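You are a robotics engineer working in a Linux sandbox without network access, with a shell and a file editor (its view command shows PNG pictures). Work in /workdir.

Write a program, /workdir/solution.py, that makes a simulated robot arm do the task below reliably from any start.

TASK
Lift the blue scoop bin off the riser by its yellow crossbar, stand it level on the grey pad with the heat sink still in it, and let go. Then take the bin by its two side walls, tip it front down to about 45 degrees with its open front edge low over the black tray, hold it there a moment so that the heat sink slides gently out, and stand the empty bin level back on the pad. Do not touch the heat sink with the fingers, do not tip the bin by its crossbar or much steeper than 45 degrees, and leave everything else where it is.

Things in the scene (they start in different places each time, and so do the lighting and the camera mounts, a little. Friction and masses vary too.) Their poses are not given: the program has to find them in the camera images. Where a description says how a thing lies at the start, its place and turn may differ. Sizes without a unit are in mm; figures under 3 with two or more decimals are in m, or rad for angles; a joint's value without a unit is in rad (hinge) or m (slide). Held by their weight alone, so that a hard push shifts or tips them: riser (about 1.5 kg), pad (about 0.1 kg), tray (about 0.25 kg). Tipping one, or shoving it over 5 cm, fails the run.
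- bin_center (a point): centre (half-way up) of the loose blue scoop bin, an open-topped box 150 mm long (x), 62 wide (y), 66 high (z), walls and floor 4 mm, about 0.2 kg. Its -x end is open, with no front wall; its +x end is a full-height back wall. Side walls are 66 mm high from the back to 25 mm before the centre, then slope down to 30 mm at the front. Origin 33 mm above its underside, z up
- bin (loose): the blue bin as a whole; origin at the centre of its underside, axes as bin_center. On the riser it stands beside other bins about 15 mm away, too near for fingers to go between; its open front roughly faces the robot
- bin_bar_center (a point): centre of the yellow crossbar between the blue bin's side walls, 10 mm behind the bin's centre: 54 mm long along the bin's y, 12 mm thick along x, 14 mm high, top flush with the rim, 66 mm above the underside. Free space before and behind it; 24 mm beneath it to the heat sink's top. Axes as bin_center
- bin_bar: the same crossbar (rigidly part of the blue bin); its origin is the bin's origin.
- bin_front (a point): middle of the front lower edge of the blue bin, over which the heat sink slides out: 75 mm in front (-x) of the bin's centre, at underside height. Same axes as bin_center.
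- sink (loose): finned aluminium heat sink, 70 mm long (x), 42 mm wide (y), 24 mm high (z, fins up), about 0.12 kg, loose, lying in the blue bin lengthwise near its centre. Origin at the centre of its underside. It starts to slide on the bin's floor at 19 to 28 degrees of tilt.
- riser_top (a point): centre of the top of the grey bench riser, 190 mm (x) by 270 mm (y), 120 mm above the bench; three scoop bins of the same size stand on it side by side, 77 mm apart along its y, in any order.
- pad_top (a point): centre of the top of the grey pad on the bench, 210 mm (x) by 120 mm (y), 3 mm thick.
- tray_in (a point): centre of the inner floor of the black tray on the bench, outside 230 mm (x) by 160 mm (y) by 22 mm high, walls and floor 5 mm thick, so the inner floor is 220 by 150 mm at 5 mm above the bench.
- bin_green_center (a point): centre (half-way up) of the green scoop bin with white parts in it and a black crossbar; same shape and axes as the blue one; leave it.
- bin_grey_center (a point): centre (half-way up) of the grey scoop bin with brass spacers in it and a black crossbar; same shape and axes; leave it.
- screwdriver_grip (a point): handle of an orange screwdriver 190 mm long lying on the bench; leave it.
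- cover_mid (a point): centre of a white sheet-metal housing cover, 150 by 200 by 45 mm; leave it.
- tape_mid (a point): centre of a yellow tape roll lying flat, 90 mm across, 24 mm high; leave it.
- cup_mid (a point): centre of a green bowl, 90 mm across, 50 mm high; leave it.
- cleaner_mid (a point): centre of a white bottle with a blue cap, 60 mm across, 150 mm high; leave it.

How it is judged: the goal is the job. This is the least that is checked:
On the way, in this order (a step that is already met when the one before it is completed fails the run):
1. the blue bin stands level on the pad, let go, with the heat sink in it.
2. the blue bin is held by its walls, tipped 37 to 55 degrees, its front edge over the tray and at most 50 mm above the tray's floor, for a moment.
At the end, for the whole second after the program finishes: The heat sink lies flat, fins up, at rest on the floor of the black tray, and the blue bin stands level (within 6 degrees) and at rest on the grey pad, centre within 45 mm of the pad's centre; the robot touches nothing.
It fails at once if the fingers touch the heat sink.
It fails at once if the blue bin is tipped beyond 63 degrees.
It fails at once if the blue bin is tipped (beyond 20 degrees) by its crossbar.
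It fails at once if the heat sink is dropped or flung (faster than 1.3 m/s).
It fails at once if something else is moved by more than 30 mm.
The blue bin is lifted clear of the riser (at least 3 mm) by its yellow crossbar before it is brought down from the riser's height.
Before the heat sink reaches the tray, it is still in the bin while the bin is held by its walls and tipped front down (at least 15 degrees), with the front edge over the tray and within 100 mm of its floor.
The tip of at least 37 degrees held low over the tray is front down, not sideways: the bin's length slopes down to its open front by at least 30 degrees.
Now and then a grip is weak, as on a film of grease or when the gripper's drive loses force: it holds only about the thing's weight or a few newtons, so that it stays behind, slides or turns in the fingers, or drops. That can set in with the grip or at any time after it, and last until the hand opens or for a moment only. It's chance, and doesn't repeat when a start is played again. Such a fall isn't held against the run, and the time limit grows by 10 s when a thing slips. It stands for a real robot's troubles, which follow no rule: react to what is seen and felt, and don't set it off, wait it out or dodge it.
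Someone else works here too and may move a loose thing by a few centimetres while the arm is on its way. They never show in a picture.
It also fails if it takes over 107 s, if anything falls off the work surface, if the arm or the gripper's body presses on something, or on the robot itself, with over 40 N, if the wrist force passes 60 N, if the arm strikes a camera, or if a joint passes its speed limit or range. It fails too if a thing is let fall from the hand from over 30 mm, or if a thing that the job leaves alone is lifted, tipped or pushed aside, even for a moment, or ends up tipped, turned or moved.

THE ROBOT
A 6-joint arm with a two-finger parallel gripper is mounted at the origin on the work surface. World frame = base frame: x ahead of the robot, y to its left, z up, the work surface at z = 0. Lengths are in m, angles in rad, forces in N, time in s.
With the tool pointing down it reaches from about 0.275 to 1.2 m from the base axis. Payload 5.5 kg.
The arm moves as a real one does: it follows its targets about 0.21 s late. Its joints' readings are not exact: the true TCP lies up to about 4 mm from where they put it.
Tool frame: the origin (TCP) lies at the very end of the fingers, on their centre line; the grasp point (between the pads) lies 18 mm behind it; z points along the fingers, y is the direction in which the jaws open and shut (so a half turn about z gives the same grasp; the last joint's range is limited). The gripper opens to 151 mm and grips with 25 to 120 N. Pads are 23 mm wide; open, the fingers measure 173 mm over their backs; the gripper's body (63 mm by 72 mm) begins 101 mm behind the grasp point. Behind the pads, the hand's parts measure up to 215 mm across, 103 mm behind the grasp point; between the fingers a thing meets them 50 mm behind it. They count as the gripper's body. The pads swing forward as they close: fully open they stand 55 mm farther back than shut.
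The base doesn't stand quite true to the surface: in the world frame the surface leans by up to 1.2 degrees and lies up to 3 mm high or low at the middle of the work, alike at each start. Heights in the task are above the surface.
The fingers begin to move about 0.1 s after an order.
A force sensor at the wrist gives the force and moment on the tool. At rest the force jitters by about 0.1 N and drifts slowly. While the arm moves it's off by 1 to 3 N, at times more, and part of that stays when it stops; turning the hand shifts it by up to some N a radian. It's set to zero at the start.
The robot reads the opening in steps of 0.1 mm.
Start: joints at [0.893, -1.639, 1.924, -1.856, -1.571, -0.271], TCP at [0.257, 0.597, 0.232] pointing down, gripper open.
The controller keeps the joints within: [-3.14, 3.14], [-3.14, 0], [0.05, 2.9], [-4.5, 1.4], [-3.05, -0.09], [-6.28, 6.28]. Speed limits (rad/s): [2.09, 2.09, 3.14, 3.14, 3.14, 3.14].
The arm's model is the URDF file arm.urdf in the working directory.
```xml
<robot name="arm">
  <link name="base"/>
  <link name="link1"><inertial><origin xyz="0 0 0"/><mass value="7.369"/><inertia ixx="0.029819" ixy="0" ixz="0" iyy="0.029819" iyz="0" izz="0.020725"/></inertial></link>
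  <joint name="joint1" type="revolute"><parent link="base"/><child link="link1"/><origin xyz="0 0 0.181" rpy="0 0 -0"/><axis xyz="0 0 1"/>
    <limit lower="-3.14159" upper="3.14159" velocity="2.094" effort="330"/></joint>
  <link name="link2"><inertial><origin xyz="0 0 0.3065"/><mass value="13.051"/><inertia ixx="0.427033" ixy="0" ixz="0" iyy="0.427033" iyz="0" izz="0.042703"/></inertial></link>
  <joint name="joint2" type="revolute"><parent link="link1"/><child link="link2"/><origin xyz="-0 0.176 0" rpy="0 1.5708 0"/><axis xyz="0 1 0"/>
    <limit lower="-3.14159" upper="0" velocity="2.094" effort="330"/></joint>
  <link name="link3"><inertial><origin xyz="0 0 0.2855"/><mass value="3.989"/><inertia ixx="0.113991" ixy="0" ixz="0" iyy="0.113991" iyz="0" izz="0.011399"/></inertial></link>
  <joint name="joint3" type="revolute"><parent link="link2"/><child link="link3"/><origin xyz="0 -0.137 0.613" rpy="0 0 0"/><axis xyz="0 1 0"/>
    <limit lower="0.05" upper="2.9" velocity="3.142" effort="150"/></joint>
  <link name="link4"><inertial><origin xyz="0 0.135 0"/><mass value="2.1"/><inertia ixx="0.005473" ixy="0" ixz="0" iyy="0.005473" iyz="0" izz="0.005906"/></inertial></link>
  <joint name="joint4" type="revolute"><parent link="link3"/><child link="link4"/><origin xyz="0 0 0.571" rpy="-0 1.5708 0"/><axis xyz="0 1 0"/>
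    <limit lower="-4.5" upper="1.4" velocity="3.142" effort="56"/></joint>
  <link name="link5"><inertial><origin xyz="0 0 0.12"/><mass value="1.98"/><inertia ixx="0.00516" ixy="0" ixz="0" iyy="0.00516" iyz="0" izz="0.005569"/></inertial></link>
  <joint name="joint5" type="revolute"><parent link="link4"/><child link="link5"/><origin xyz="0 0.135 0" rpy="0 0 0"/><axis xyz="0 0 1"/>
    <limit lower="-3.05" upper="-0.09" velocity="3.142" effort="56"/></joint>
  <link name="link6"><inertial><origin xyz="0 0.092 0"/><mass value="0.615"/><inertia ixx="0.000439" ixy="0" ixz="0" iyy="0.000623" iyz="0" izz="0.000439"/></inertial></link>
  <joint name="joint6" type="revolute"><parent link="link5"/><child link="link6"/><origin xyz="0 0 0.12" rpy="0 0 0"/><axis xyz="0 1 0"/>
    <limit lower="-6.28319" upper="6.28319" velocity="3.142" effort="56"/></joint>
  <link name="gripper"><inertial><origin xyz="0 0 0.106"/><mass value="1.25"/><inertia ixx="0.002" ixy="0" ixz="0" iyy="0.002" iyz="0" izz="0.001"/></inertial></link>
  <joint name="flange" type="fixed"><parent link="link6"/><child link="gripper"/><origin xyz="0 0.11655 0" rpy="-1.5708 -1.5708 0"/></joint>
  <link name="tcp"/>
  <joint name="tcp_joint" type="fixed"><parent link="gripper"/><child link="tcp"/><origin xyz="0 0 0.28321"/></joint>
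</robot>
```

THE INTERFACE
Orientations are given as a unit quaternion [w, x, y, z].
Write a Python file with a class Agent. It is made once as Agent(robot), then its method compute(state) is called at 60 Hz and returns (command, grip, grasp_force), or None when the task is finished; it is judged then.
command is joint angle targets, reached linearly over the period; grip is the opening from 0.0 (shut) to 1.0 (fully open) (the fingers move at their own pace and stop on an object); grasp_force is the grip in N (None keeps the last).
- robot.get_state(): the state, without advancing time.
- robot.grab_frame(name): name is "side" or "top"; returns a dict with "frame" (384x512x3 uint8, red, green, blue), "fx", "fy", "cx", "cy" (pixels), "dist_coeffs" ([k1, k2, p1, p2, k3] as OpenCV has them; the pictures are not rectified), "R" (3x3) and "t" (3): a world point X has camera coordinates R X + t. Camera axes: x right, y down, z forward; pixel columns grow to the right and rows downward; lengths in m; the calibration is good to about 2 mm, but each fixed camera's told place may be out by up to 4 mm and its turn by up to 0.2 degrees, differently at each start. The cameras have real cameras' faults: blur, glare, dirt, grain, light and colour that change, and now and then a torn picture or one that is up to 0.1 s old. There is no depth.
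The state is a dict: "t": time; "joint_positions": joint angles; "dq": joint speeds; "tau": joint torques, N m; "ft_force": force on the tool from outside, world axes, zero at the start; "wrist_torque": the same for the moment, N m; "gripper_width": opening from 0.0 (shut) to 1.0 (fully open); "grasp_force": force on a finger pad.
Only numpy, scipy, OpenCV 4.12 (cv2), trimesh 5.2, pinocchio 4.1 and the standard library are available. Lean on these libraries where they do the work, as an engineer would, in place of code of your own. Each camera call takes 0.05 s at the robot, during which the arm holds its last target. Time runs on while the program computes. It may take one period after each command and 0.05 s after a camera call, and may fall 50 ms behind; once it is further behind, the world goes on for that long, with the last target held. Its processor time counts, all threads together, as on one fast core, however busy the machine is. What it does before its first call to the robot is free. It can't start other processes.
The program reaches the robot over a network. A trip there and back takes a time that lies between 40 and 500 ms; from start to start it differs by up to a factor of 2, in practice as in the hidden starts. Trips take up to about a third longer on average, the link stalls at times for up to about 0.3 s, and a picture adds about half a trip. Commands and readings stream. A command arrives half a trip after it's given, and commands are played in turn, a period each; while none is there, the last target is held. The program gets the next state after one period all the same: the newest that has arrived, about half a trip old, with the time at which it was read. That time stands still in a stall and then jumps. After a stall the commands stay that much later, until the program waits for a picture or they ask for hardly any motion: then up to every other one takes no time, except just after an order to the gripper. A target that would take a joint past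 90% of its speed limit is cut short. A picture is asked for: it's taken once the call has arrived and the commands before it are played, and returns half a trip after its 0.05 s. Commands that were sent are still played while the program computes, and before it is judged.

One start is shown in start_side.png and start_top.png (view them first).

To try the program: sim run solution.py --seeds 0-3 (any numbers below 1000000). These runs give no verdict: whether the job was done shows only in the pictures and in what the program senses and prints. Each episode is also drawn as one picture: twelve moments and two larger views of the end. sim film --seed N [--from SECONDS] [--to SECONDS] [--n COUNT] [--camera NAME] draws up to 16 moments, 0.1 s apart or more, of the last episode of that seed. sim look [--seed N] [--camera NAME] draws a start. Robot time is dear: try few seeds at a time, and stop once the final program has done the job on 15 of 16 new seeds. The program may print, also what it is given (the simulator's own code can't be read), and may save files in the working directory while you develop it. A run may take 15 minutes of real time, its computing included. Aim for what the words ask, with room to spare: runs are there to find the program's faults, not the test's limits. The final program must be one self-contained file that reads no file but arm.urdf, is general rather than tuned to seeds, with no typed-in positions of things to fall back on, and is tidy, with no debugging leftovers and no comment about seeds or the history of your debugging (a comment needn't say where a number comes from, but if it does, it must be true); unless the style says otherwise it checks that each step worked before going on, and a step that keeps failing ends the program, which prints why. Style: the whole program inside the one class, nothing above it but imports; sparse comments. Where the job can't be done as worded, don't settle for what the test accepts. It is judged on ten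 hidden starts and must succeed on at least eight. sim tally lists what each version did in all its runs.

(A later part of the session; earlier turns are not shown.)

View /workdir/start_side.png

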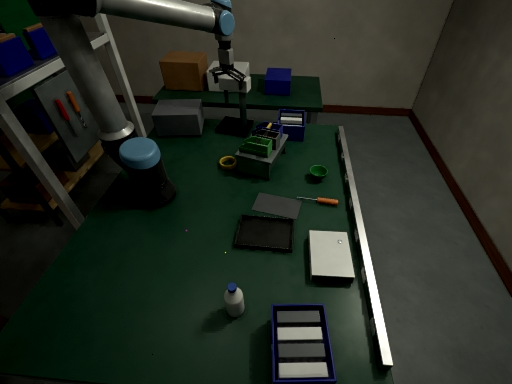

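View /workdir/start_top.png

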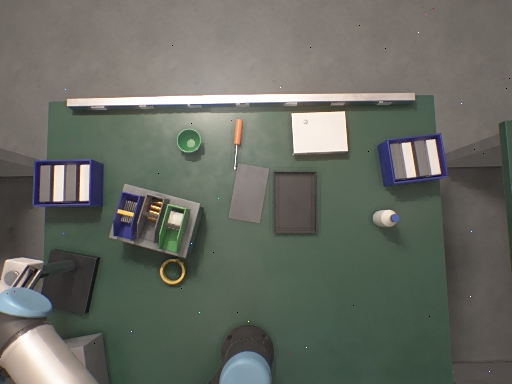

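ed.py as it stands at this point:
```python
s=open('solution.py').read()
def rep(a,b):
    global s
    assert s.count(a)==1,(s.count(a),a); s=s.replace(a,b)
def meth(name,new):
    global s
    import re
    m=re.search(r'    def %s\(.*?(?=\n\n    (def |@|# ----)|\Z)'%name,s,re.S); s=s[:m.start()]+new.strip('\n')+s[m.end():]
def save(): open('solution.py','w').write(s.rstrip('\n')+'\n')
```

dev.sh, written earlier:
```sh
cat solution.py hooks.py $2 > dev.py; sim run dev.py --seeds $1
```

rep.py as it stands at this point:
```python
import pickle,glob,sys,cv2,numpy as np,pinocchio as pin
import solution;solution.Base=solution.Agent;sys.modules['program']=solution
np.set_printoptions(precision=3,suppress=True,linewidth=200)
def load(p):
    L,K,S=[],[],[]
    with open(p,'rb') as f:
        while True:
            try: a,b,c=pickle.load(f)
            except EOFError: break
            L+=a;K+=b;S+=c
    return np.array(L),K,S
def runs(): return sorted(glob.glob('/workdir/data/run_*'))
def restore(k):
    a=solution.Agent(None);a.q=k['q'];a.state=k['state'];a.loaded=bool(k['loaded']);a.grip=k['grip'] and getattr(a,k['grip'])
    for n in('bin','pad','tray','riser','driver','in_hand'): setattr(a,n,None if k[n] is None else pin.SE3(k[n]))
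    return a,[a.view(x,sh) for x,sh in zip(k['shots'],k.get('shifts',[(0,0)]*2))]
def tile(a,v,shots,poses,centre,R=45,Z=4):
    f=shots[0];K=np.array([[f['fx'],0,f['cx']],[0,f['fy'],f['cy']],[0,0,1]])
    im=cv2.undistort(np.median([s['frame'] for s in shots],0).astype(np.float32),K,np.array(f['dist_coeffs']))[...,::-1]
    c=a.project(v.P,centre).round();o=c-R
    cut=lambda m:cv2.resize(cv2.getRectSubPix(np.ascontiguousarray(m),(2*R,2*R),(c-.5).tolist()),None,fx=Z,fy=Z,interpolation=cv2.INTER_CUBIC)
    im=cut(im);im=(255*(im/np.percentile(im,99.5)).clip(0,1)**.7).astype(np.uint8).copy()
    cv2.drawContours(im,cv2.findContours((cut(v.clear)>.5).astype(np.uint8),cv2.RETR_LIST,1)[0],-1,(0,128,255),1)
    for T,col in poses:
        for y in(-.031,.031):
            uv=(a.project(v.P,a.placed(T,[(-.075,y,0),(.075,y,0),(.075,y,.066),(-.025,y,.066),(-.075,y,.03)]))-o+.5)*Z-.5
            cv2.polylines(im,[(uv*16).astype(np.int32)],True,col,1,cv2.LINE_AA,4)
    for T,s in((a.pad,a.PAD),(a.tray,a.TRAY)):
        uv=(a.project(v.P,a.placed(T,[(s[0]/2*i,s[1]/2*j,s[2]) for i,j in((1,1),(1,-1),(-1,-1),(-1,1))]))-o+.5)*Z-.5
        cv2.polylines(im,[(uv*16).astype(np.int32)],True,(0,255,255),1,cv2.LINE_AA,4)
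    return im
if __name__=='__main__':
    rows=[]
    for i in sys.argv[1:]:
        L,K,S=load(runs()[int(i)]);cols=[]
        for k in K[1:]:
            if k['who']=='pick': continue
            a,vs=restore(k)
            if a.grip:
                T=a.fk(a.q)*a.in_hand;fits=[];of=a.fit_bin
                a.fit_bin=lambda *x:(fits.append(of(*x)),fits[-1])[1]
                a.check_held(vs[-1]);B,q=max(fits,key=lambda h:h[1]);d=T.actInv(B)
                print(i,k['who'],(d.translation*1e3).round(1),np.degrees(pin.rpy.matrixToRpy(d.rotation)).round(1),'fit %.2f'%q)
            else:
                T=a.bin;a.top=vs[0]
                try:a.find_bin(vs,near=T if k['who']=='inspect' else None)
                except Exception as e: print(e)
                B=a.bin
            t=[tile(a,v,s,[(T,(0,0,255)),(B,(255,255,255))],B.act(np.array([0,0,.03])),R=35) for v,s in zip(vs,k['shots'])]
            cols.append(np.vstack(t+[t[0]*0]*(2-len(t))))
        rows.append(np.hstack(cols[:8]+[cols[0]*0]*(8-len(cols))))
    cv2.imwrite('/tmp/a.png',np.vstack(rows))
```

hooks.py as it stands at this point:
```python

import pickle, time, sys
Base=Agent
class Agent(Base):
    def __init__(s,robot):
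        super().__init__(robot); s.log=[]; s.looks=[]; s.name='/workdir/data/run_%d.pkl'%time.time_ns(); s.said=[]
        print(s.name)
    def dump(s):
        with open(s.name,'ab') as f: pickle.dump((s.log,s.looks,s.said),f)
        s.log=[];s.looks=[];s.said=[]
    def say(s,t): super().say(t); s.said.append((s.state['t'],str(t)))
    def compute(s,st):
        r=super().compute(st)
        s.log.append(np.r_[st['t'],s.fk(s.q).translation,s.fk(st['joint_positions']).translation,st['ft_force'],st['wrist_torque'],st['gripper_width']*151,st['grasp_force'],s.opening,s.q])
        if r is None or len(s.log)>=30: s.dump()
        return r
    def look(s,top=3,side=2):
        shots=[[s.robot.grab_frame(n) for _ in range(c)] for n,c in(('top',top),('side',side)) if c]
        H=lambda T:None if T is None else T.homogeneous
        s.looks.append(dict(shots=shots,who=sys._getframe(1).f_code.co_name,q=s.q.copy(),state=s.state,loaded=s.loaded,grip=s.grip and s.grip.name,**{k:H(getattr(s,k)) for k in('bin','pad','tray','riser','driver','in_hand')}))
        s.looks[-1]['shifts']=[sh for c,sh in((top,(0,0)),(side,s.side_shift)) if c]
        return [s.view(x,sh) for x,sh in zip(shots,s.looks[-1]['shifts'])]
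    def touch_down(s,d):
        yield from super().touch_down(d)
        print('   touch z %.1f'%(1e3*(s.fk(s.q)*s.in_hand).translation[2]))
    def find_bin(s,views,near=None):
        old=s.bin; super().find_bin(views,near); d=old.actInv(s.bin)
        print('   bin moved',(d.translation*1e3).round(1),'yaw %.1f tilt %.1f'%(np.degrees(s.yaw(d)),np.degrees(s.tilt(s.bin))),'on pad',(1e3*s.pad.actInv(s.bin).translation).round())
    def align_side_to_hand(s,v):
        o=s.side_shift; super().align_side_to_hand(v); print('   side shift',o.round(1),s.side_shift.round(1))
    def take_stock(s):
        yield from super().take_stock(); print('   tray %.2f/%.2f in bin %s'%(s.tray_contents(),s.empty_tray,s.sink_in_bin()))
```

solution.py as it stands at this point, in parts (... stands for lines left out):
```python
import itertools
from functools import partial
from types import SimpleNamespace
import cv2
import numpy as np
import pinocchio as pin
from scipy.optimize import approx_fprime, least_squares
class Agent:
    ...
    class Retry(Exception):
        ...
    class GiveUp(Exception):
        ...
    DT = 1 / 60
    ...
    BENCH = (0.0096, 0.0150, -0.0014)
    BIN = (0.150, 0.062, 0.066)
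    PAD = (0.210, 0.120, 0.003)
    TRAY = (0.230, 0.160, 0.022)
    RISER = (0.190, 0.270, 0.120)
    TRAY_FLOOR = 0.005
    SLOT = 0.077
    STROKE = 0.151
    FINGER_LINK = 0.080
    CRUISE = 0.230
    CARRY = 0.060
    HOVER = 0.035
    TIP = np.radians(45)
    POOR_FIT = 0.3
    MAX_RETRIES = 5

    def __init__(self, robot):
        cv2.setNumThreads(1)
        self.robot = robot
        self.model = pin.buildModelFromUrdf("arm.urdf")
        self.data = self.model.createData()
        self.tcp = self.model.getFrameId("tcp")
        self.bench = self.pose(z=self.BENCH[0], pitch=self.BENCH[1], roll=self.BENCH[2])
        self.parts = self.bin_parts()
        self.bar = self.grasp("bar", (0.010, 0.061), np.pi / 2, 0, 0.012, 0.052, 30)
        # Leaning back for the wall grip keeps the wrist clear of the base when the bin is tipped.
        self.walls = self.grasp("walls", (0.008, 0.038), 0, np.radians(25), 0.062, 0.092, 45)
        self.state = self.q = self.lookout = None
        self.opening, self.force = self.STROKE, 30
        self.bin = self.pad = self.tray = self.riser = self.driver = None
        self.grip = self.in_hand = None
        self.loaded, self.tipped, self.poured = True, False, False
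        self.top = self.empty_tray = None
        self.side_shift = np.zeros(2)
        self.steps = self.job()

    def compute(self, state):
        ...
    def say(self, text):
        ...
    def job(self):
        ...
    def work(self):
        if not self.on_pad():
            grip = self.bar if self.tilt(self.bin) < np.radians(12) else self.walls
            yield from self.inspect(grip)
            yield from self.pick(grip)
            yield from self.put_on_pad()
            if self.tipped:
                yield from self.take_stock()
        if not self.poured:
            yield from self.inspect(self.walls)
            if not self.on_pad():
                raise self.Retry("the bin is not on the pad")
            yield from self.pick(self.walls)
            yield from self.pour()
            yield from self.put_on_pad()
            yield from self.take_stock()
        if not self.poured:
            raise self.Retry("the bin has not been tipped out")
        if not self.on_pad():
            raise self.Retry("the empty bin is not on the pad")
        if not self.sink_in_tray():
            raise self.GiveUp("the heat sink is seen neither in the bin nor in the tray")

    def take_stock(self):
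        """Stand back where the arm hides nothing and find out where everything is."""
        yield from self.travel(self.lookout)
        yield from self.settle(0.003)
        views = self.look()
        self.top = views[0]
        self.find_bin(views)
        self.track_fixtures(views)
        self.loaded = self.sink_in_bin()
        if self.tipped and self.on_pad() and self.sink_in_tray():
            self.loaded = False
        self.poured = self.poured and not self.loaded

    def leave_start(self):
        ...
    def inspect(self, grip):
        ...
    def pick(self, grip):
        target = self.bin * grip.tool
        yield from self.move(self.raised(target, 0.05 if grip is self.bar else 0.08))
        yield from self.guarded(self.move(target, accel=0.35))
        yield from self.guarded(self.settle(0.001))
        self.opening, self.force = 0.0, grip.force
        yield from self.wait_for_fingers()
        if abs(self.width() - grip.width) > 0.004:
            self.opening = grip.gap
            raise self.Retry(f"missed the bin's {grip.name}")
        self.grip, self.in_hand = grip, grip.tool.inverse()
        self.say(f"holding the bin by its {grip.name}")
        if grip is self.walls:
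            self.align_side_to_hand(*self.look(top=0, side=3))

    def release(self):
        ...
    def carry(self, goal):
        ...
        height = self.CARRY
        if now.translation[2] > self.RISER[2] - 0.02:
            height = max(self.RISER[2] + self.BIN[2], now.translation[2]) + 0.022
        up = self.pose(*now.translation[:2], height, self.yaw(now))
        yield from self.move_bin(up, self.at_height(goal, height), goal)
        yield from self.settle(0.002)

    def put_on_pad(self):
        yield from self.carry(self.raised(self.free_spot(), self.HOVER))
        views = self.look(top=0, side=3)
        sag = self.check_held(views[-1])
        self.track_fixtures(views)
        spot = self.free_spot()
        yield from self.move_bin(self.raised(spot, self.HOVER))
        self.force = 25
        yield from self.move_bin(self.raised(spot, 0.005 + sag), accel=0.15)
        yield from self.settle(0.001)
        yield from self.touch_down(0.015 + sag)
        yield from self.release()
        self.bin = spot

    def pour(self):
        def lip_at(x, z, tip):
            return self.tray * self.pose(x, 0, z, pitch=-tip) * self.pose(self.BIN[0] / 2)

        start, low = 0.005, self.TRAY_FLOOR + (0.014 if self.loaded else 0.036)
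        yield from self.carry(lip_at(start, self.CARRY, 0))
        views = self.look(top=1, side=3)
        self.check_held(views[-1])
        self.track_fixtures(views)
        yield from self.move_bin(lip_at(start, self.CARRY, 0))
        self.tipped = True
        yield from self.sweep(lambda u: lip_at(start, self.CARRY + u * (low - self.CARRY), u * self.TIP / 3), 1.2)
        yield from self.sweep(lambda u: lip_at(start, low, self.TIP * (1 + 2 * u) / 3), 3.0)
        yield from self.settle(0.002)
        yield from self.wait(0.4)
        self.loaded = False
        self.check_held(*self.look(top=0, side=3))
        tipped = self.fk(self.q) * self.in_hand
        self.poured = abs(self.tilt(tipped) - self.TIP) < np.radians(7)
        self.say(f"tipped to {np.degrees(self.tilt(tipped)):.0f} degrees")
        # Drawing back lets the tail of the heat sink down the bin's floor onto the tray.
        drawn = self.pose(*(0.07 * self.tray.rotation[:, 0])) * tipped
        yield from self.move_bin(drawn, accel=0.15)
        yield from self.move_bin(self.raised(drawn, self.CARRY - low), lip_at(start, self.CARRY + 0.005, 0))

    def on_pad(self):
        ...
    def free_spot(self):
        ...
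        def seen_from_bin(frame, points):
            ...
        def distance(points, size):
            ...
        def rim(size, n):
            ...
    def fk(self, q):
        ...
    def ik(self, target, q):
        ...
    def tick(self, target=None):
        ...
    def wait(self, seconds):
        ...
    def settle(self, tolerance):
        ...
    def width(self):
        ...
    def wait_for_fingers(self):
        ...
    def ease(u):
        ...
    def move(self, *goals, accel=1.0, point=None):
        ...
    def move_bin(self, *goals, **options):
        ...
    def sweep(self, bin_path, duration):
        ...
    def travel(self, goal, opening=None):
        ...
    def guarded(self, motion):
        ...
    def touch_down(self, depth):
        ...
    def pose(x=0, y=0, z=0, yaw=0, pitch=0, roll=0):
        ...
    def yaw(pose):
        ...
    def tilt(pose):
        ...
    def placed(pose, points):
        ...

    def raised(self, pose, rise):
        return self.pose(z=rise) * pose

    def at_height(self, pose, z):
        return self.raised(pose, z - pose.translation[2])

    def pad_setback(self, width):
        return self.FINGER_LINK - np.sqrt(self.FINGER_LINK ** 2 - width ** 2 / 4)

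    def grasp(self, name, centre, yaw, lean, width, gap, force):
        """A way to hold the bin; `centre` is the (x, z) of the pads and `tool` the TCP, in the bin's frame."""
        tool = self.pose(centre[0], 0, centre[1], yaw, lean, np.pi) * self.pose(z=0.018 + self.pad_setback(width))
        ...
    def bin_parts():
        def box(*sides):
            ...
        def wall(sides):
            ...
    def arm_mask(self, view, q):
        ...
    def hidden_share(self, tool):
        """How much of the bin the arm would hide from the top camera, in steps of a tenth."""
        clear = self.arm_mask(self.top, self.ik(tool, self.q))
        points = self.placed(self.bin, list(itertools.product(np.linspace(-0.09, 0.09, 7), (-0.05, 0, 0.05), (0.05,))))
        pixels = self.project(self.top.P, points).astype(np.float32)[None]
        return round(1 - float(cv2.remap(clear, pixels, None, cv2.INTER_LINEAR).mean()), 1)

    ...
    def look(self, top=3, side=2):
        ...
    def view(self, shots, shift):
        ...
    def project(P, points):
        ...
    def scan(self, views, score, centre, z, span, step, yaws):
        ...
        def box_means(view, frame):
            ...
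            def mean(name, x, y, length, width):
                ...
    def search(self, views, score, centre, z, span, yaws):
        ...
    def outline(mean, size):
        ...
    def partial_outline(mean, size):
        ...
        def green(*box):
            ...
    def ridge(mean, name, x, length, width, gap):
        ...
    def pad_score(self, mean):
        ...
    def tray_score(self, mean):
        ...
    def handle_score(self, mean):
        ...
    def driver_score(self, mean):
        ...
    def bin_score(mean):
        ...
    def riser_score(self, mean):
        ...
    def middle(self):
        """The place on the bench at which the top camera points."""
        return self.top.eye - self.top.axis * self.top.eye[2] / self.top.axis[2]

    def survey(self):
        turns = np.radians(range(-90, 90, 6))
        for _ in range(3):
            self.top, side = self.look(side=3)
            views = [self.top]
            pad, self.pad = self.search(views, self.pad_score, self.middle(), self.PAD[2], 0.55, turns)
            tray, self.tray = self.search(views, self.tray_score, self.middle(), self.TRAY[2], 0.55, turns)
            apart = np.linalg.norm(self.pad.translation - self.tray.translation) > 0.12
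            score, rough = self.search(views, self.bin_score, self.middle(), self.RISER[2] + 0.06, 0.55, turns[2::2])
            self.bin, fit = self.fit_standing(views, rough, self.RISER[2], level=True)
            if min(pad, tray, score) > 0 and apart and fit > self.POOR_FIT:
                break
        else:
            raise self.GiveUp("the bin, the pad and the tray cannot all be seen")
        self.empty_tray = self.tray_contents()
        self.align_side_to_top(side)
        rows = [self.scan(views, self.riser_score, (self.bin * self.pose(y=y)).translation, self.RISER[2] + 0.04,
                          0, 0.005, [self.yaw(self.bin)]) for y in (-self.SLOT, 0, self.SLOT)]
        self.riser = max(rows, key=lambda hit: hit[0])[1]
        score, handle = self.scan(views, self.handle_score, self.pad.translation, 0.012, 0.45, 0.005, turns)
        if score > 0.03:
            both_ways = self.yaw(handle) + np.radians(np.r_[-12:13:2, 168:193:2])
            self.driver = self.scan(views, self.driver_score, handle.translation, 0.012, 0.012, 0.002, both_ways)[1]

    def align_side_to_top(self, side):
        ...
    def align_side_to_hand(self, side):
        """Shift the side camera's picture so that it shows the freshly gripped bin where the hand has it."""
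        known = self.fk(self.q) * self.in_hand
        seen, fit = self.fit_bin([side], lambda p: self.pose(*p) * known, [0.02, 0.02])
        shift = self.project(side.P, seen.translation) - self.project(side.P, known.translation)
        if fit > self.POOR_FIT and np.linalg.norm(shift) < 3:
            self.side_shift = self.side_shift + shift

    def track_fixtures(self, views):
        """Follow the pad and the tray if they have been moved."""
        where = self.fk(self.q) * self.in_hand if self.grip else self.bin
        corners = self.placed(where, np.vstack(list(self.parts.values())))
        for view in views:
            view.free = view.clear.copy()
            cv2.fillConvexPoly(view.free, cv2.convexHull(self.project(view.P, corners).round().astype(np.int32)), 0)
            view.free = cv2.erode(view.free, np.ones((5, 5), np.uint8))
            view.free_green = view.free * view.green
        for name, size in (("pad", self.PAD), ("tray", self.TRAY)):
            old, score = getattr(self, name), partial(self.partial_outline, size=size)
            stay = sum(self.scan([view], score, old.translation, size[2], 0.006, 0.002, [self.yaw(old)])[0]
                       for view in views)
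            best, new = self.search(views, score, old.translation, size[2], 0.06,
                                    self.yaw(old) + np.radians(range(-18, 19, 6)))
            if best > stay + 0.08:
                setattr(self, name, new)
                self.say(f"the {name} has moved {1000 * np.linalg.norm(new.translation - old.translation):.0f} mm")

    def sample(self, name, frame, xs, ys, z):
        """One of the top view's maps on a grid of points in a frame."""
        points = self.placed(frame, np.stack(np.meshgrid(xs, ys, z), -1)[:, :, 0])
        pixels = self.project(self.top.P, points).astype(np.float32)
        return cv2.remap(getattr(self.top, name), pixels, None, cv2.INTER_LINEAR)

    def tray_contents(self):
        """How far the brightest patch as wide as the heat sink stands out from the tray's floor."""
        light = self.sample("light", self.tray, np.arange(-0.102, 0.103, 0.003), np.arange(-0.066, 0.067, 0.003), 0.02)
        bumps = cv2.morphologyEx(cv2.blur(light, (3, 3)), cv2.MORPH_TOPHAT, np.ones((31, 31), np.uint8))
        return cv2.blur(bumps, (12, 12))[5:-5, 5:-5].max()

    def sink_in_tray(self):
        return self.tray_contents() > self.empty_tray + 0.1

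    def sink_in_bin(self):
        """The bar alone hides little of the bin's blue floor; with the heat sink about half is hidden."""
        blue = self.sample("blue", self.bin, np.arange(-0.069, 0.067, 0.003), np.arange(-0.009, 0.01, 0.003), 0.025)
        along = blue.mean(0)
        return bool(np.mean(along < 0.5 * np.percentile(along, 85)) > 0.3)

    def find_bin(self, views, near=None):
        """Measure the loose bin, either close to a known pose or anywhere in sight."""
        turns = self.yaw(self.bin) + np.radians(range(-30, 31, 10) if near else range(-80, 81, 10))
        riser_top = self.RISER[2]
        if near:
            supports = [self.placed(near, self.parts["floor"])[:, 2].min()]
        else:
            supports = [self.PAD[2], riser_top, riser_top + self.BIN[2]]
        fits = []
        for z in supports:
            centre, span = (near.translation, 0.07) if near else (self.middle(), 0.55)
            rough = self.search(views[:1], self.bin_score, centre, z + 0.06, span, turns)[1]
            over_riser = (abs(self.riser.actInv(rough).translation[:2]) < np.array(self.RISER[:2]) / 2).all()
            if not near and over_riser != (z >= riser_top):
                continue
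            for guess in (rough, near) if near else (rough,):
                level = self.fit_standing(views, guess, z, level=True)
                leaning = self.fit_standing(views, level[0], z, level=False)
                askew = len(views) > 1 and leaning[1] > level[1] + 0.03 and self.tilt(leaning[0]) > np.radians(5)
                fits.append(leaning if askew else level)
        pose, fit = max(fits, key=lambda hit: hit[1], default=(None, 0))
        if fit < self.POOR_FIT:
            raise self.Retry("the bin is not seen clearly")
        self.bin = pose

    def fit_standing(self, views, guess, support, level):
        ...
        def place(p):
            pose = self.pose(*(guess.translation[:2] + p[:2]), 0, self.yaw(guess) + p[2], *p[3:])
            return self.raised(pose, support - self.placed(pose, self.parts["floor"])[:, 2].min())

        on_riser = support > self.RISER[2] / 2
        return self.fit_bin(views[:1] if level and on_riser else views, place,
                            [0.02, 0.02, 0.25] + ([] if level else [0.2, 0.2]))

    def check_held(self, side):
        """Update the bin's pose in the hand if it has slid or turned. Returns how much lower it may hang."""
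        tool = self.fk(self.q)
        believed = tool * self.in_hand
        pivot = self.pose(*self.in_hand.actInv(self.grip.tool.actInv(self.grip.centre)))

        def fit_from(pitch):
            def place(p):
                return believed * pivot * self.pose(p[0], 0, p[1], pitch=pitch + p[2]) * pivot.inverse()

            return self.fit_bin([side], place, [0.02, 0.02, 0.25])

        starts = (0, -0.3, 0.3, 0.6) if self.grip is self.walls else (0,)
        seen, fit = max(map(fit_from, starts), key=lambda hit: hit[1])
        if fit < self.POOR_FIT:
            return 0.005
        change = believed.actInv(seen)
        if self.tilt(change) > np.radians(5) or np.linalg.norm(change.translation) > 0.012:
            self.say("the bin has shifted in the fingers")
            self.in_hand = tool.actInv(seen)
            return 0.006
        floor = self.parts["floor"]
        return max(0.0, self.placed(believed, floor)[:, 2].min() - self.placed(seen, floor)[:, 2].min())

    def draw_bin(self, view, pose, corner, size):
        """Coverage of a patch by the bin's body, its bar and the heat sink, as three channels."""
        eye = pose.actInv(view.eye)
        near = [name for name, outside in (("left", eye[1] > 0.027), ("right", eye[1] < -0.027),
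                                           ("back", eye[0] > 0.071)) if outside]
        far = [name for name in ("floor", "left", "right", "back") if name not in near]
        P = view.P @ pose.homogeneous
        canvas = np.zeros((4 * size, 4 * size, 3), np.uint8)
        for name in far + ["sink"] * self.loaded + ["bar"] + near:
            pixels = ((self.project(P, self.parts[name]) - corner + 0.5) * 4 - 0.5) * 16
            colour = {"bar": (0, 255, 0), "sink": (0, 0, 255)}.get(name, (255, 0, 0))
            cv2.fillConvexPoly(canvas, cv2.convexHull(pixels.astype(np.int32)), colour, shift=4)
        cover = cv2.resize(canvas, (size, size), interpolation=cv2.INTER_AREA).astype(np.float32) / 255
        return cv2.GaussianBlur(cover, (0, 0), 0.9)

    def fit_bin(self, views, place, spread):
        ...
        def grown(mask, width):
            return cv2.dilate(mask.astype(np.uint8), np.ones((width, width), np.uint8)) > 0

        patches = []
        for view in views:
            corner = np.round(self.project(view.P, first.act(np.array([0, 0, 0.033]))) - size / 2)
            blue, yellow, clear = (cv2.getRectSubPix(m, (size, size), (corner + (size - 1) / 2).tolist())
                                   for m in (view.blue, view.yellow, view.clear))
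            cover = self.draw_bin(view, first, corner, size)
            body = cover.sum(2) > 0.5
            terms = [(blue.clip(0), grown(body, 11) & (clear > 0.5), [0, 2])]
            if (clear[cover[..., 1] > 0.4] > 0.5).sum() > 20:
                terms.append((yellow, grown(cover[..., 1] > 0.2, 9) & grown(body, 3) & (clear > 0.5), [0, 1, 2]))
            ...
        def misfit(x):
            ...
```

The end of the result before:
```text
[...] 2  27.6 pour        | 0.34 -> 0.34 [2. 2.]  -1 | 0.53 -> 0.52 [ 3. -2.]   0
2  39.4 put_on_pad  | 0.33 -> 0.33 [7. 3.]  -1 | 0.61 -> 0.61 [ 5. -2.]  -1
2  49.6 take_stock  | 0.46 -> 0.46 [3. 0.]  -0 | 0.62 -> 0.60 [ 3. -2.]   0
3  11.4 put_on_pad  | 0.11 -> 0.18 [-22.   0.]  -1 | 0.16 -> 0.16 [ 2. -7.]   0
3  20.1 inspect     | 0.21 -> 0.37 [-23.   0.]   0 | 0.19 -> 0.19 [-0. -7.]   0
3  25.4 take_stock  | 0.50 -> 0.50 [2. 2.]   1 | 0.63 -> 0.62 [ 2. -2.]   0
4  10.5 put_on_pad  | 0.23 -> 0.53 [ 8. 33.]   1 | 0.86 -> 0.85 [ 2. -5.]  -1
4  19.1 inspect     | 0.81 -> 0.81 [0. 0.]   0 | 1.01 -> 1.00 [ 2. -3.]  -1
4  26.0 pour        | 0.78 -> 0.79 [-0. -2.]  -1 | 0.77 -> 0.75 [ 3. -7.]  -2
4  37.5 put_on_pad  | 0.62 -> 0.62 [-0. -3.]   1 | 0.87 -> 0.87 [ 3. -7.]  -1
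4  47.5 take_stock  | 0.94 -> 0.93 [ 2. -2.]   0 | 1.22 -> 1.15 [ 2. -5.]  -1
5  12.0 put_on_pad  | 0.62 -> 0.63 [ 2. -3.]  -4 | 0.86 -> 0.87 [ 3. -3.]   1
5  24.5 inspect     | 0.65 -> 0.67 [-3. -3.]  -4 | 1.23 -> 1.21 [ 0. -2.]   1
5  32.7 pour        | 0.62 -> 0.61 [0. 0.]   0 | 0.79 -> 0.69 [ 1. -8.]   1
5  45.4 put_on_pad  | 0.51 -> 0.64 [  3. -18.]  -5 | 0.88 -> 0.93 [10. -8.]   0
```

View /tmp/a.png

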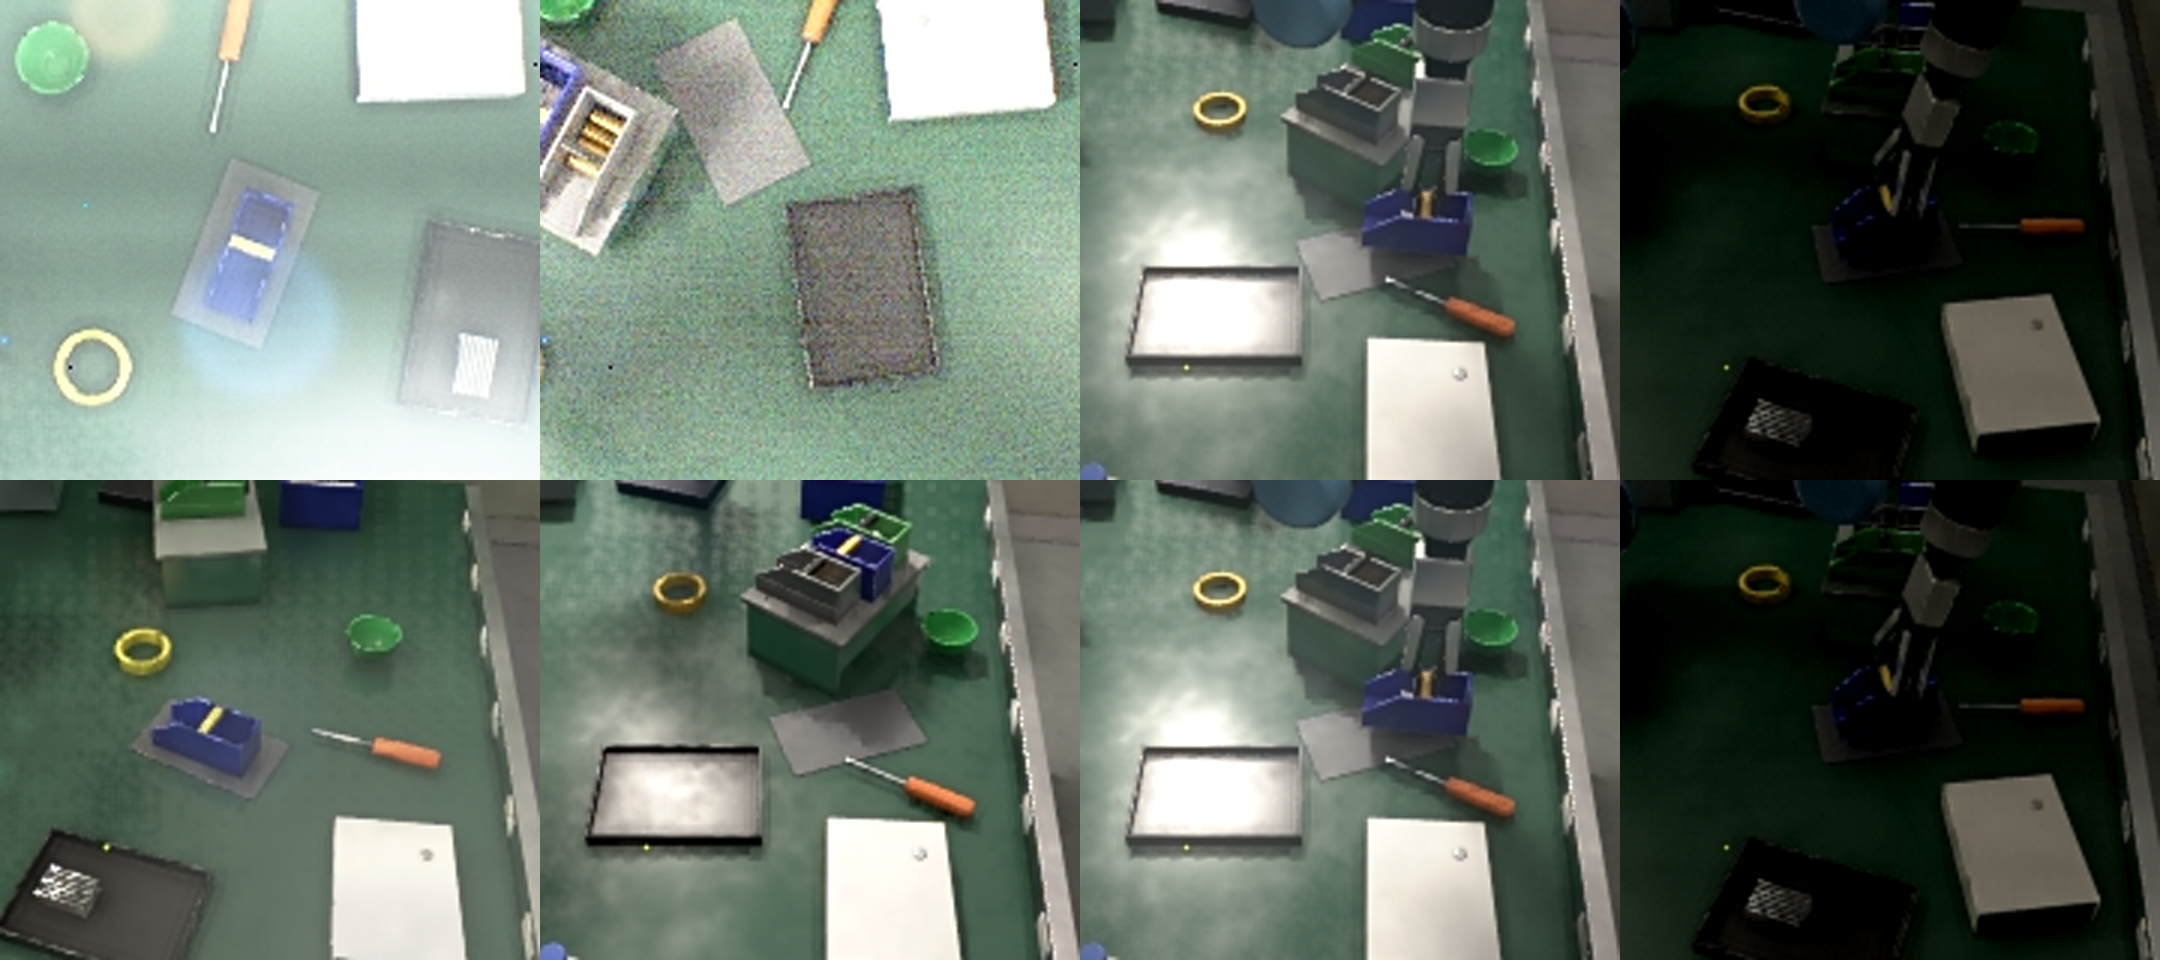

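```bash
cd /workdir; cat > rf.py <<'E'
from rep import *
for i in range(int(sys.argv[1]),len(runs())):
    L,K,S=load(runs()[i])
    if len(K)>1 and K[1]['who']=='inspect':
        a,vs=restore(K[1]);a.top=vs[0];T=a.bin;a.find_bin(vs,near=T);print(i,(1e3*T.actInv(a.bin).translation[:2]).round(1),'%.1f'%np.degrees(a.yaw(T.actInv(a.bin))),end=' | ')
E
python rf.py 0; python - <<'E'
from ed import *
rep('''        """Coverage of a patch by the bin's body, its bar and the heat sink, as three channels."""''','''        """Coverage of a patch by the bin's body, its bar, the heat sink and the near side wall, often in shadow."""''')
rep("4 * size, 3), np.uint8)","4 * size, 4), np.uint8)")
rep("""            colour = {"bar": (0, 255, 0), "sink": (0, 0, 255)}.get(name, (255, 0, 0))
""","""            channel = 3 if name in near and name != "back" else {"bar": 1, "sink": 2}.get(name, 0)
            colour = [255 * (channel == i) for i in range(4)]
""")
rep("(clear > 0.5), [0, 2])]","(clear > 0.5), [0, 2, 3])]")
rep("(clear > 0.5), [0, 1, 2]))","(clear > 0.5), [0, 1, 2, 3]))")
rep("if best > stay + 0.08:","if best > 1.15 * stay + 0.01:")
rep("if fit > self.POOR_FIT and np.linalg.norm(shift) < 3","if fit > self.GOOD_FIT and np.linalg.norm(shift) < 3")
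rep("    POOR_FIT = 0.3\n","    POOR_FIT, GOOD_FIT = 0.3, 0.6\n")
meth('check_held','''
    def check_held(self, side):
        """See whether the bin has slid or turned in the fingers. A doubtful sighting only adds clearance."""
        tool = self.fk(self.q)
        believed = tool * self.in_hand
        pivot = self.pose(*self.in_hand.actInv(self.grip.tool.actInv(self.grip.centre)))

        def fit_from(pitch):
            def place(p):
                return believed * pivot * self.pose(p[0], 0, p[1], pitch=pitch + p[2]) * pivot.inverse()

            return self.fit_bin([side], place, [0.02, 0.02, 0.25])

        starts = (0, -0.3, 0.3, 0.6) if self.grip is self.walls else (0,)
        seen, fit = max(map(fit_from, starts), key=lambda hit: hit[1])
        if fit < self.POOR_FIT:
            return
        self.sighted = tool.actInv(seen)
        sunk = (believed * pivot).translation[2] - (seen * pivot).translation[2]
        turned = self.tilt(believed.actInv(seen))
        if fit > self.GOOD_FIT and (sunk > 0.012 or turned > np.radians(7)):
            self.say(f"the bin has slid {1000 * sunk:.0f} mm and turned {np.degrees(turned):.0f} degrees in the fingers")
            self.in_hand = self.sighted

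    def doubt(self, goal):
        """How much lower than planned the bin may hang when it is taken to a goal."""
        tool = goal * self.in_hand.inverse()
        return self.lowest(goal) - min(self.lowest(tool * hold)
                                       for hold in (self.in_hand, self.sighted, self.grip.tool.inverse()))
''')
rep('''    def pad_setback(''','''    def lowest(self, bin_pose):
        return self.placed(bin_pose, self.parts["floor"])[:, 2].min()

    def pad_setback(''')
rep('''[self.placed(near, self.parts["floor"])[:, 2].min()]''','[self.lowest(near)]')
rep('''support - self.placed(pose, self.parts["floor"])[:, 2].min())''','support - self.lowest(pose))')
rep("self.grip = self.in_hand = None","self.grip = self.in_hand = self.sighted = None")
rep("        self.grip, self.in_hand = grip, grip.tool.inverse()\n","        self.grip = grip\n        self.in_hand = self.sighted = grip.tool.inverse()\n")
meth('put_on_pad','''
    def put_on_pad(self):
        yield from self.carry(self.raised(self.free_spot(), self.HOVER))
        for _ in range(3):
            views, before = self.look(top=0, side=3), (self.pad, self.in_hand)
            self.check_held(views[0])
            self.track_fixtures(views)
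            spot = self.free_spot()
            if self.pad is before[0] and self.in_hand is before[1]:
                break
            yield from self.move_bin(self.raised(spot, self.HOVER), accel=0.5)
            yield from self.settle(0.002)
        self.force = 25
        doubt = self.doubt(spot)
        yield from self.move_bin(self.raised(spot, 0.004 + doubt), accel=0.15)
        yield from self.settle(0.001)
        yield from self.touch_down(0.014 + doubt)
        yield from self.release()
        self.bin = spot
''')
rep("start, low = 0.005, self.TRAY_FLOOR + (0.014 if self.loaded else 0.036)\n","start = 0.005\n")
rep("        self.tipped = True\n","        low = self.TRAY_FLOOR + (0.013 + min(self.doubt(lip_at(start, 0, self.TIP)), 0.01) if self.loaded else 0.036)\n        self.tipped = True\n")
# sink checks from both cameras
rep("self.top = self.empty_tray = None","self.views = self.empty_tray = None")
rep("""        views = self.look()
        self.top = views[0]
        self.find_bin(views)
        self.track_fixtures(views)
""","""        self.views = self.look()
        self.find_bin(self.views)
        self.track_fixtures(self.views)
""")
rep("""            self.top, side = self.look(side=3)
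            views = [self.top]
""","""            self.views = self.look(side=3)
            views = self.views[:1]
""")
rep("self.align_side_to_top(side)","self.align_side_to_top(self.views[1])")
rep("        return self.top.eye - self.top.axis * self.top.eye[2] / self.top.axis[2]","        top = self.views[0]\n        return top.eye - top.axis * top.eye[2] / top.axis[2]")
rep("self.arm_mask(self.top,","self.arm_mask(self.views[0],");rep("pixels = self.project(self.top.P, points).astype(np.float32)[None]","pixels = self.project(self.views[0].P, points).astype(np.float32)[None]")
meth('sample','''
    def sample(self, view, image, frame, xs, ys, z):
        """An image's values on a grid of points in a frame."""
        points = self.placed(frame, np.stack(np.meshgrid(xs, ys, z), -1)[:, :, 0])
        return cv2.remap(image, self.project(view.P, points).astype(np.float32), None, cv2.INTER_LINEAR)
''')
meth('tray_contents','''
    def tray_contents(self):
        """For each camera, how far the brightest patch as wide as the heat sink stands out from the tray's floor."""
        xs, ys, contrasts = np.arange(-0.102, 0.103, 0.003), np.arange(-0.06, 0.061, 0.003), []
        for view in self.views:
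            light = cv2.blur(self.sample(view, view.light, self.tray, xs, ys, 0.02), (3, 3))
            bumps = cv2.morphologyEx(light, cv2.MORPH_TOPHAT, np.ones((29, 29), np.uint8))
            contrasts.append(cv2.blur(bumps, (12, 12))[5:-5, 5:-5].max())
        return np.array(contrasts)
''')
meth('sink_in_tray','''
    def sink_in_tray(self):
        return (self.tray_contents() > 1.5 * self.empty_tray + 0.08).any()
''')
meth('sink_in_bin','''
    def sink_in_bin(self):
        """The bar alone hides little of the bin's blue floor; with the heat sink about half is hidden."""
        top = self.views[0]
        xs, ys = np.arange(-0.069, 0.067, 0.003), np.arange(-0.009, 0.01, 0.003)
        blue = self.sample(top, top.blue, self.bin, xs, ys, 0.025).mean(0)
        return bool(np.mean(blue < 0.5 * np.percentile(blue, 85)) > 0.3)
''')
rep("        self.sighted = tool","        self.sighted = tool")
save()
E
sed -i "s/a.top=vs\[0\]/a.views=vs/" rep.py rf.py; sed -i "s/print('   tray %.2f\/%.2f in bin %s'%(s.tray_contents(),s.empty_tray,s.sink_in_bin()))/print('   tray',s.tray_contents().round(2),s.empty_tray.round(2),'in bin',s.sink_in_bin())/" hooks.py; echo; python rf.py 0; echo; python rep.py 5 3 2 4 0 1
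```

```text
0 [-0.1  0.7] -0.0 | 1 [0.1 0.6] 0.9 | 2 [-0.1  0.5] -0.1 | 3 [-0.2 -0.1] -0.3 | 4 [0.1 1.5] 0.9 | 5 [-0.   1.4] 2.5 | 
0 [ 0.1 -2.4] 0.6 | 1 [ 0.2 -2.5] 0.4 | 2 [ 0.2 -0.1] 1.3 | 3 [ 0. -1.] 0.8 | 4 [0. 0.] 0.0 | 5 [-0.2 -1. ] -0.1 | 
5 put_on_pad [-2.1  0.  -0.3] [ 0.  -2.2 -0. ] fit 0.61
5 pour [  0.4   0.  -14.3] [0.  4.9 0. ] fit 0.57
5 pour [-2.7  0.  -7.8] [0.  0.4 0. ] fit 0.93
 45.4 s  the bin has slid 19 mm and turned 16 degrees in the fingers
5 put_on_pad [  2.2   0.  -18.2] [  0.  -15.8   0. ] fit 0.60
3 put_on_pad [ 1.9 -0.  -3.8] [ 0.   0.4 -0. ] fit 0.96
2 put_on_pad [-7.3 -0.   0.1] [ 0.  -0.3 -0. ] fit 0.93
2 pour [-4.8  0.  -3.7] [ 0.  -2.8 -0. ] fit 0.85
2 pour [-1.1  0.  -1.5] [ 0.  -0.6  0. ] fit 0.93
2 put_on_pad [ 0.1  0.  -0.7] [ 0.  -2.5  0. ] fit 0.93
4 put_on_pad [-4.4  0.   0. ] [ 0.  -0.8 -0. ] fit 0.97
4 pour [-1.2 -0.  -3.3] [0.  0.5 0. ] fit 0.85
4 pour [ 0.1 -0.   0.9] [0.  1.2 0. ] fit 0.94
4 put_on_pad [-1.1 -0.  -4.3] [0.  0.3 0. ] fit 0.95
0 put_on_pad [-4.3  0.  -9.7] [ 0.  -1.1  0. ] fit 0.90
0 pour [-4.3 -0.  -5.8] [ 0.  -4.1 -0. ] fit 0.86
0 pour [-6.7 -0.  -2.1] [ 0.  -1.9  0. ] fit 0.95
0 put_on_pad [-5.3 -0.  -4.2] [ 0.  -2.8  0. ] fit 0.89
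 10.8 s  the bin has slid 20 mm and turned 0 degrees in the fingers
1 put_on_pad [ -1.8  -0.  -19.9] [ 0.   0.4 -0. ] fit 0.96
1 pour [ 1.5 -0.  -7.1] [ 0.  -4.2 -0. ] fit 0.84
1 pour [-6.2  0.  17.8] [ 0.   2.7 -0. ] fit 0.96
1 put_on_pad [18.1 -0.   9.3] [ 0. -4. -0.] fit 0.88
```

```bash
cd /workdir; cat > rh.py <<'E'
from rep import *
for i in range(int(sys.argv[1]),len(runs())):
    L,K,S=load(runs()[i])
    if len(K[0]['shots'])<2: continue
    a,vs=restore(K[0]);a.look=lambda **k:vs;a.survey();sh=a.side_shift;print(i,sh.round(1),end=' ')
    for k in K[1:]:
        if not k['grip']: continue
        a,_=restore(k);a.side_shift=sh;v=a.view(k['shots'][-1],sh);a.in_hand=a.grip.tool.inverse();a.say=lambda t:print('!!',end='')
        T=a.fk(a.q)*a.in_hand;fits=[];of=a.fit_bin
        a.fit_bin=lambda *x:(fits.append(of(*x)),fits[-1])[1]
        if k['who']=='pick': a.align_side_to_hand(v);sh=a.side_shift;print(sh.round(1),'%.2f'%fits[0][1],end=' | ');continue
        a.check_held(v);B,q=max(fits,key=lambda h:h[1]);d=T.actInv(B)
        print('dx%3.0f dz%3.0f p%3.0f f%.2f'%(d.translation[0]*1e3,(B.translation-T.translation)[2]*1e3,np.degrees(pin.rpy.matrixToRpy(d.rotation))[1],q),end=' | ')
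    print()
E
python rh.py 2; sh dev.sh 6,9,13,37,26,76
```

```text
2 [1.2 0.8] dx -7 dz  0 p -0 f0.93 | [-0.   0.3] 0.89 | dx -4 dz -3 p -3 f0.85 | dx -1 dz -2 p -1 f0.93 | dx -0 dz -1 p -3 f0.93 | 
3 [-1.7  0.4] dx  2 dz -4 p  0 f0.96 | 
4 [1.4 0.7] dx -4 dz  0 p -1 f0.97 | [1.3 0.1] 0.91 | dx -1 dz -3 p  0 f0.85 | dx  0 dz  1 p  1 f0.94 | dx -1 dz -4 p  0 f0.95 | 
5 [1.  0.6] dx -2 dz -0 p -2 f0.61 | [0.7 1.3] 0.67 | dx -4 dz -2 p  6 f0.65 | dx  3 dz  5 p -0 f0.95 | dx -1 dz -1 p  2 f0.66 | 
seed 6: ran (55.28 s, 1.13 s of it while the program computed)
  peaks (forces smoothed over 0.04 s; joint_speed as a share of its limit): {'wrist_N': 10.27, 'joint_speed': 0.44}
  printed:
    /workdir/data/run_1799221762945858250.pkl
       bin moved [0.  0.8 0. ] yaw 0.7 tilt 0.0 on pad [ 97. 365. 120.]
      8.8 s  holding the bin by its bar
       touch z 3.0
       bin moved [-2.9 -1.   0. ] yaw 1.7 tilt 0.0 on pad [-3. -1.  3.]
     26.5 s  holding the bin by its walls
       side shift [1.  0.6] [1.3 0.8]
     36.0 s  tipped to 45 degrees
       touch z 7.3
       bin moved [ 1.8 -3.9  0. ] yaw 0.2 tilt 0.0 on pad [ 2. -4.  3.]
       tray [0.56 1.54] [0.08 0.27] in bin False
     52.1 s  done: the heat sink is in the tray and the bin is on the pad
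seed 9: ran (53.67 s, 1.18 s of it while the program computed)
  peaks (forces smoothed over 0.04 s; joint_speed as a share of its limit): {'wrist_N': 10.67, 'joint_speed': 0.41}; upsets: ['pad was moved 22 mm at 11.0 s']
  printed:
    /workdir/data/run_1799221762811621274.pkl
       bin moved [-0.2 -0.4  0. ] yaw 0.3 tilt 0.0 on pad [ 70. 213. 120.]
      8.6 s  holding the bin by its bar
     11.6 s  the pad has moved 22 mm
       touch z 3.2
       bin moved [ 6.4 -5.4  0. ] yaw 0.0 tilt 0.0 on pad [ 32. -24.   3.]
     25.7 s  holding the bin by its walls
       side shift [-1.7  0.4] [-2.6 -0.4]
     34.2 s  tipped to 45 degrees
       touch z 3.3
       bin moved [-0.5 -1.4  0. ] yaw -0.1 tilt 0.0 on pad [ 27. -17.   3.]
       tray [0.65 0.49] [0.08 0.16] in bin False
     50.8 s  done: the heat sink is in the tray and the bin is on the pad
seed 13: ran (53.44 s, 1.25 s of it while the program computed)
  peaks (forces smoothed over 0.04 s; joint_speed as a share of its limit): {'wrist_N': 16.3, 'joint_speed': 0.6}; upsets: ['pad was moved 32 mm at 9.5 s']
  printed:
    /workdir/data/run_1799221763034234914.pkl
       bin moved [-0.3  0.7  0. ] yaw 0.6 tilt 0.0 on pad [254.  94. 120.]
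      7.6 s  holding the bin by its bar
     10.8 s  the pad has moved 25 mm
       touch z 3.1
       bin moved [ 4.  -8.8  0. ] yaw 1.3 tilt 0.0 on pad [ 4. -9.  3.]
     27.3 s  holding the bin by its walls
       side shift [-1.8  0.9] [-0.7  0.2]
     35.9 s  tipped to 45 degrees
       touch z 3.4
       bin moved [-2.  -2.2  0. ] yaw 0.3 tilt 0.0 on pad [-2. -2.  3.]
       tray [0.81 1.15] [0.09 0.38] in bin False
     50.8 s  done: the heat sink is in the tray and the bin is on the pad
seed 37: ran (52.49 s, 1.13 s of it while the program computed)
  peaks (forces smoothed over 0.04 s; joint_speed as a share of its limit): {'wrist_N': 9.82, 'joint_speed': 0.47}
  printed:
    /workdir/data/run_1799221762894832504.pkl
       bin moved [-0.3  1.2  0. ] yaw -1.0 tilt 0.0 on pad [143. 540. 120.]
      7.9 s  holding the bin by its bar
       touch z 2.8
       bin moved [ 1.9 -7.3  0. ] yaw -0.3 tilt 0.0 on pad [ 2. -7.  3.]
     24.7 s  holding the bin by its walls
       side shift [-1.3  1.3] [-0.9  0.7]
     33.2 s  tipped to 45 degrees
       touch z 3.3
       bin moved [-1.3 -3.1  0. ] yaw -0.6 tilt 0.0 on pad [-1. -3.  3.]
       tray [0.65 0.93] [0.05 0.12] in bin False
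     49.6 s  done: the heat sink is in the tray and the bin is on the pad
seed 26: ran (50.29 s, 1.07 s of it while the program computed)
  peaks (forces smoothed over 0.04 s; joint_speed as a share of its limit): {'wrist_N': 12.08, 'joint_speed': 0.44}
  printed:
    /workdir/data/run_1799221824858157743.pkl
       bin moved [0. 0. 0.] yaw 0.0 tilt 0.0 on pad [-70. 249. 120.]
      8.2 s  holding the bin by its bar
       touch z 3.3
       bin moved [-4.4  1.2  0. ] yaw -0.4 tilt 0.0 on pad [ -8. -26.   3.]
     23.1 s  holding the bin by its walls
       side shift [1.3 1.1] [1.  0.9]
     31.9 s  tipped to 45 degrees
       touch z 3.3
       bin moved [-0.1 -1.8  0. ] yaw -0.3 tilt 0.0 on pad [ -4. -30.   3.]
       tray [0.48 0.63] [0.03 0.04] in bin False
     47.5 s  done: the heat sink is in the tray and the bin is on the pad
seed 76: ran (49.97 s, 1.1 s of it while the program computed)
  peaks (forces smoothed over 0.04 s; joint_speed as a share of its limit): {'wrist_N': 11.64, 'joint_speed': 0.4}; upsets: ['pad was moved 20 mm at 10.2 s']
  printed:
    /workdir/data/run_1799221825445459094.pkl
       bin moved [-0.   1.2  0. ] yaw 0.7 tilt 0.0 on pad [-52. 303. 120.]
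      7.9 s  holding the bin by its bar
     10.9 s  the pad has moved 24 mm
       touch z 3.1
       bin moved [ 0.3 -0.9  0. ] yaw -0.2 tilt 0.0 on pad [ 0. -1.  3.]
     23.9 s  holding the bin by its walls
       side shift [0.  2.6] [-0.1  1.2]
     32.3 s  tipped to 45 degrees
       touch z 3.3
       bin moved [-0.5  0.7  0. ] yaw -0.7 tilt 0.0 on pad [-1.  1.  3.]
       tray [0.38 1.27] [0.13 0.09] in bin False
     47.4 s  done: the heat sink is in the tray and the bin is on the pad
seed 6 drawn, picture: /workdir/pics/film_21_6.png
seed 9 drawn, picture: /workdir/pics/film_21_9.png
seed 13 drawn, picture: /workdir/pics/film_21_13.png
seed 26 drawn, picture: /workdir/pics/film_21_26.png
seed 37 drawn, picture: /workdir/pics/film_21_37.png
seed 76 drawn, picture: /workdir/pics/film_21_76.png
6 run
```

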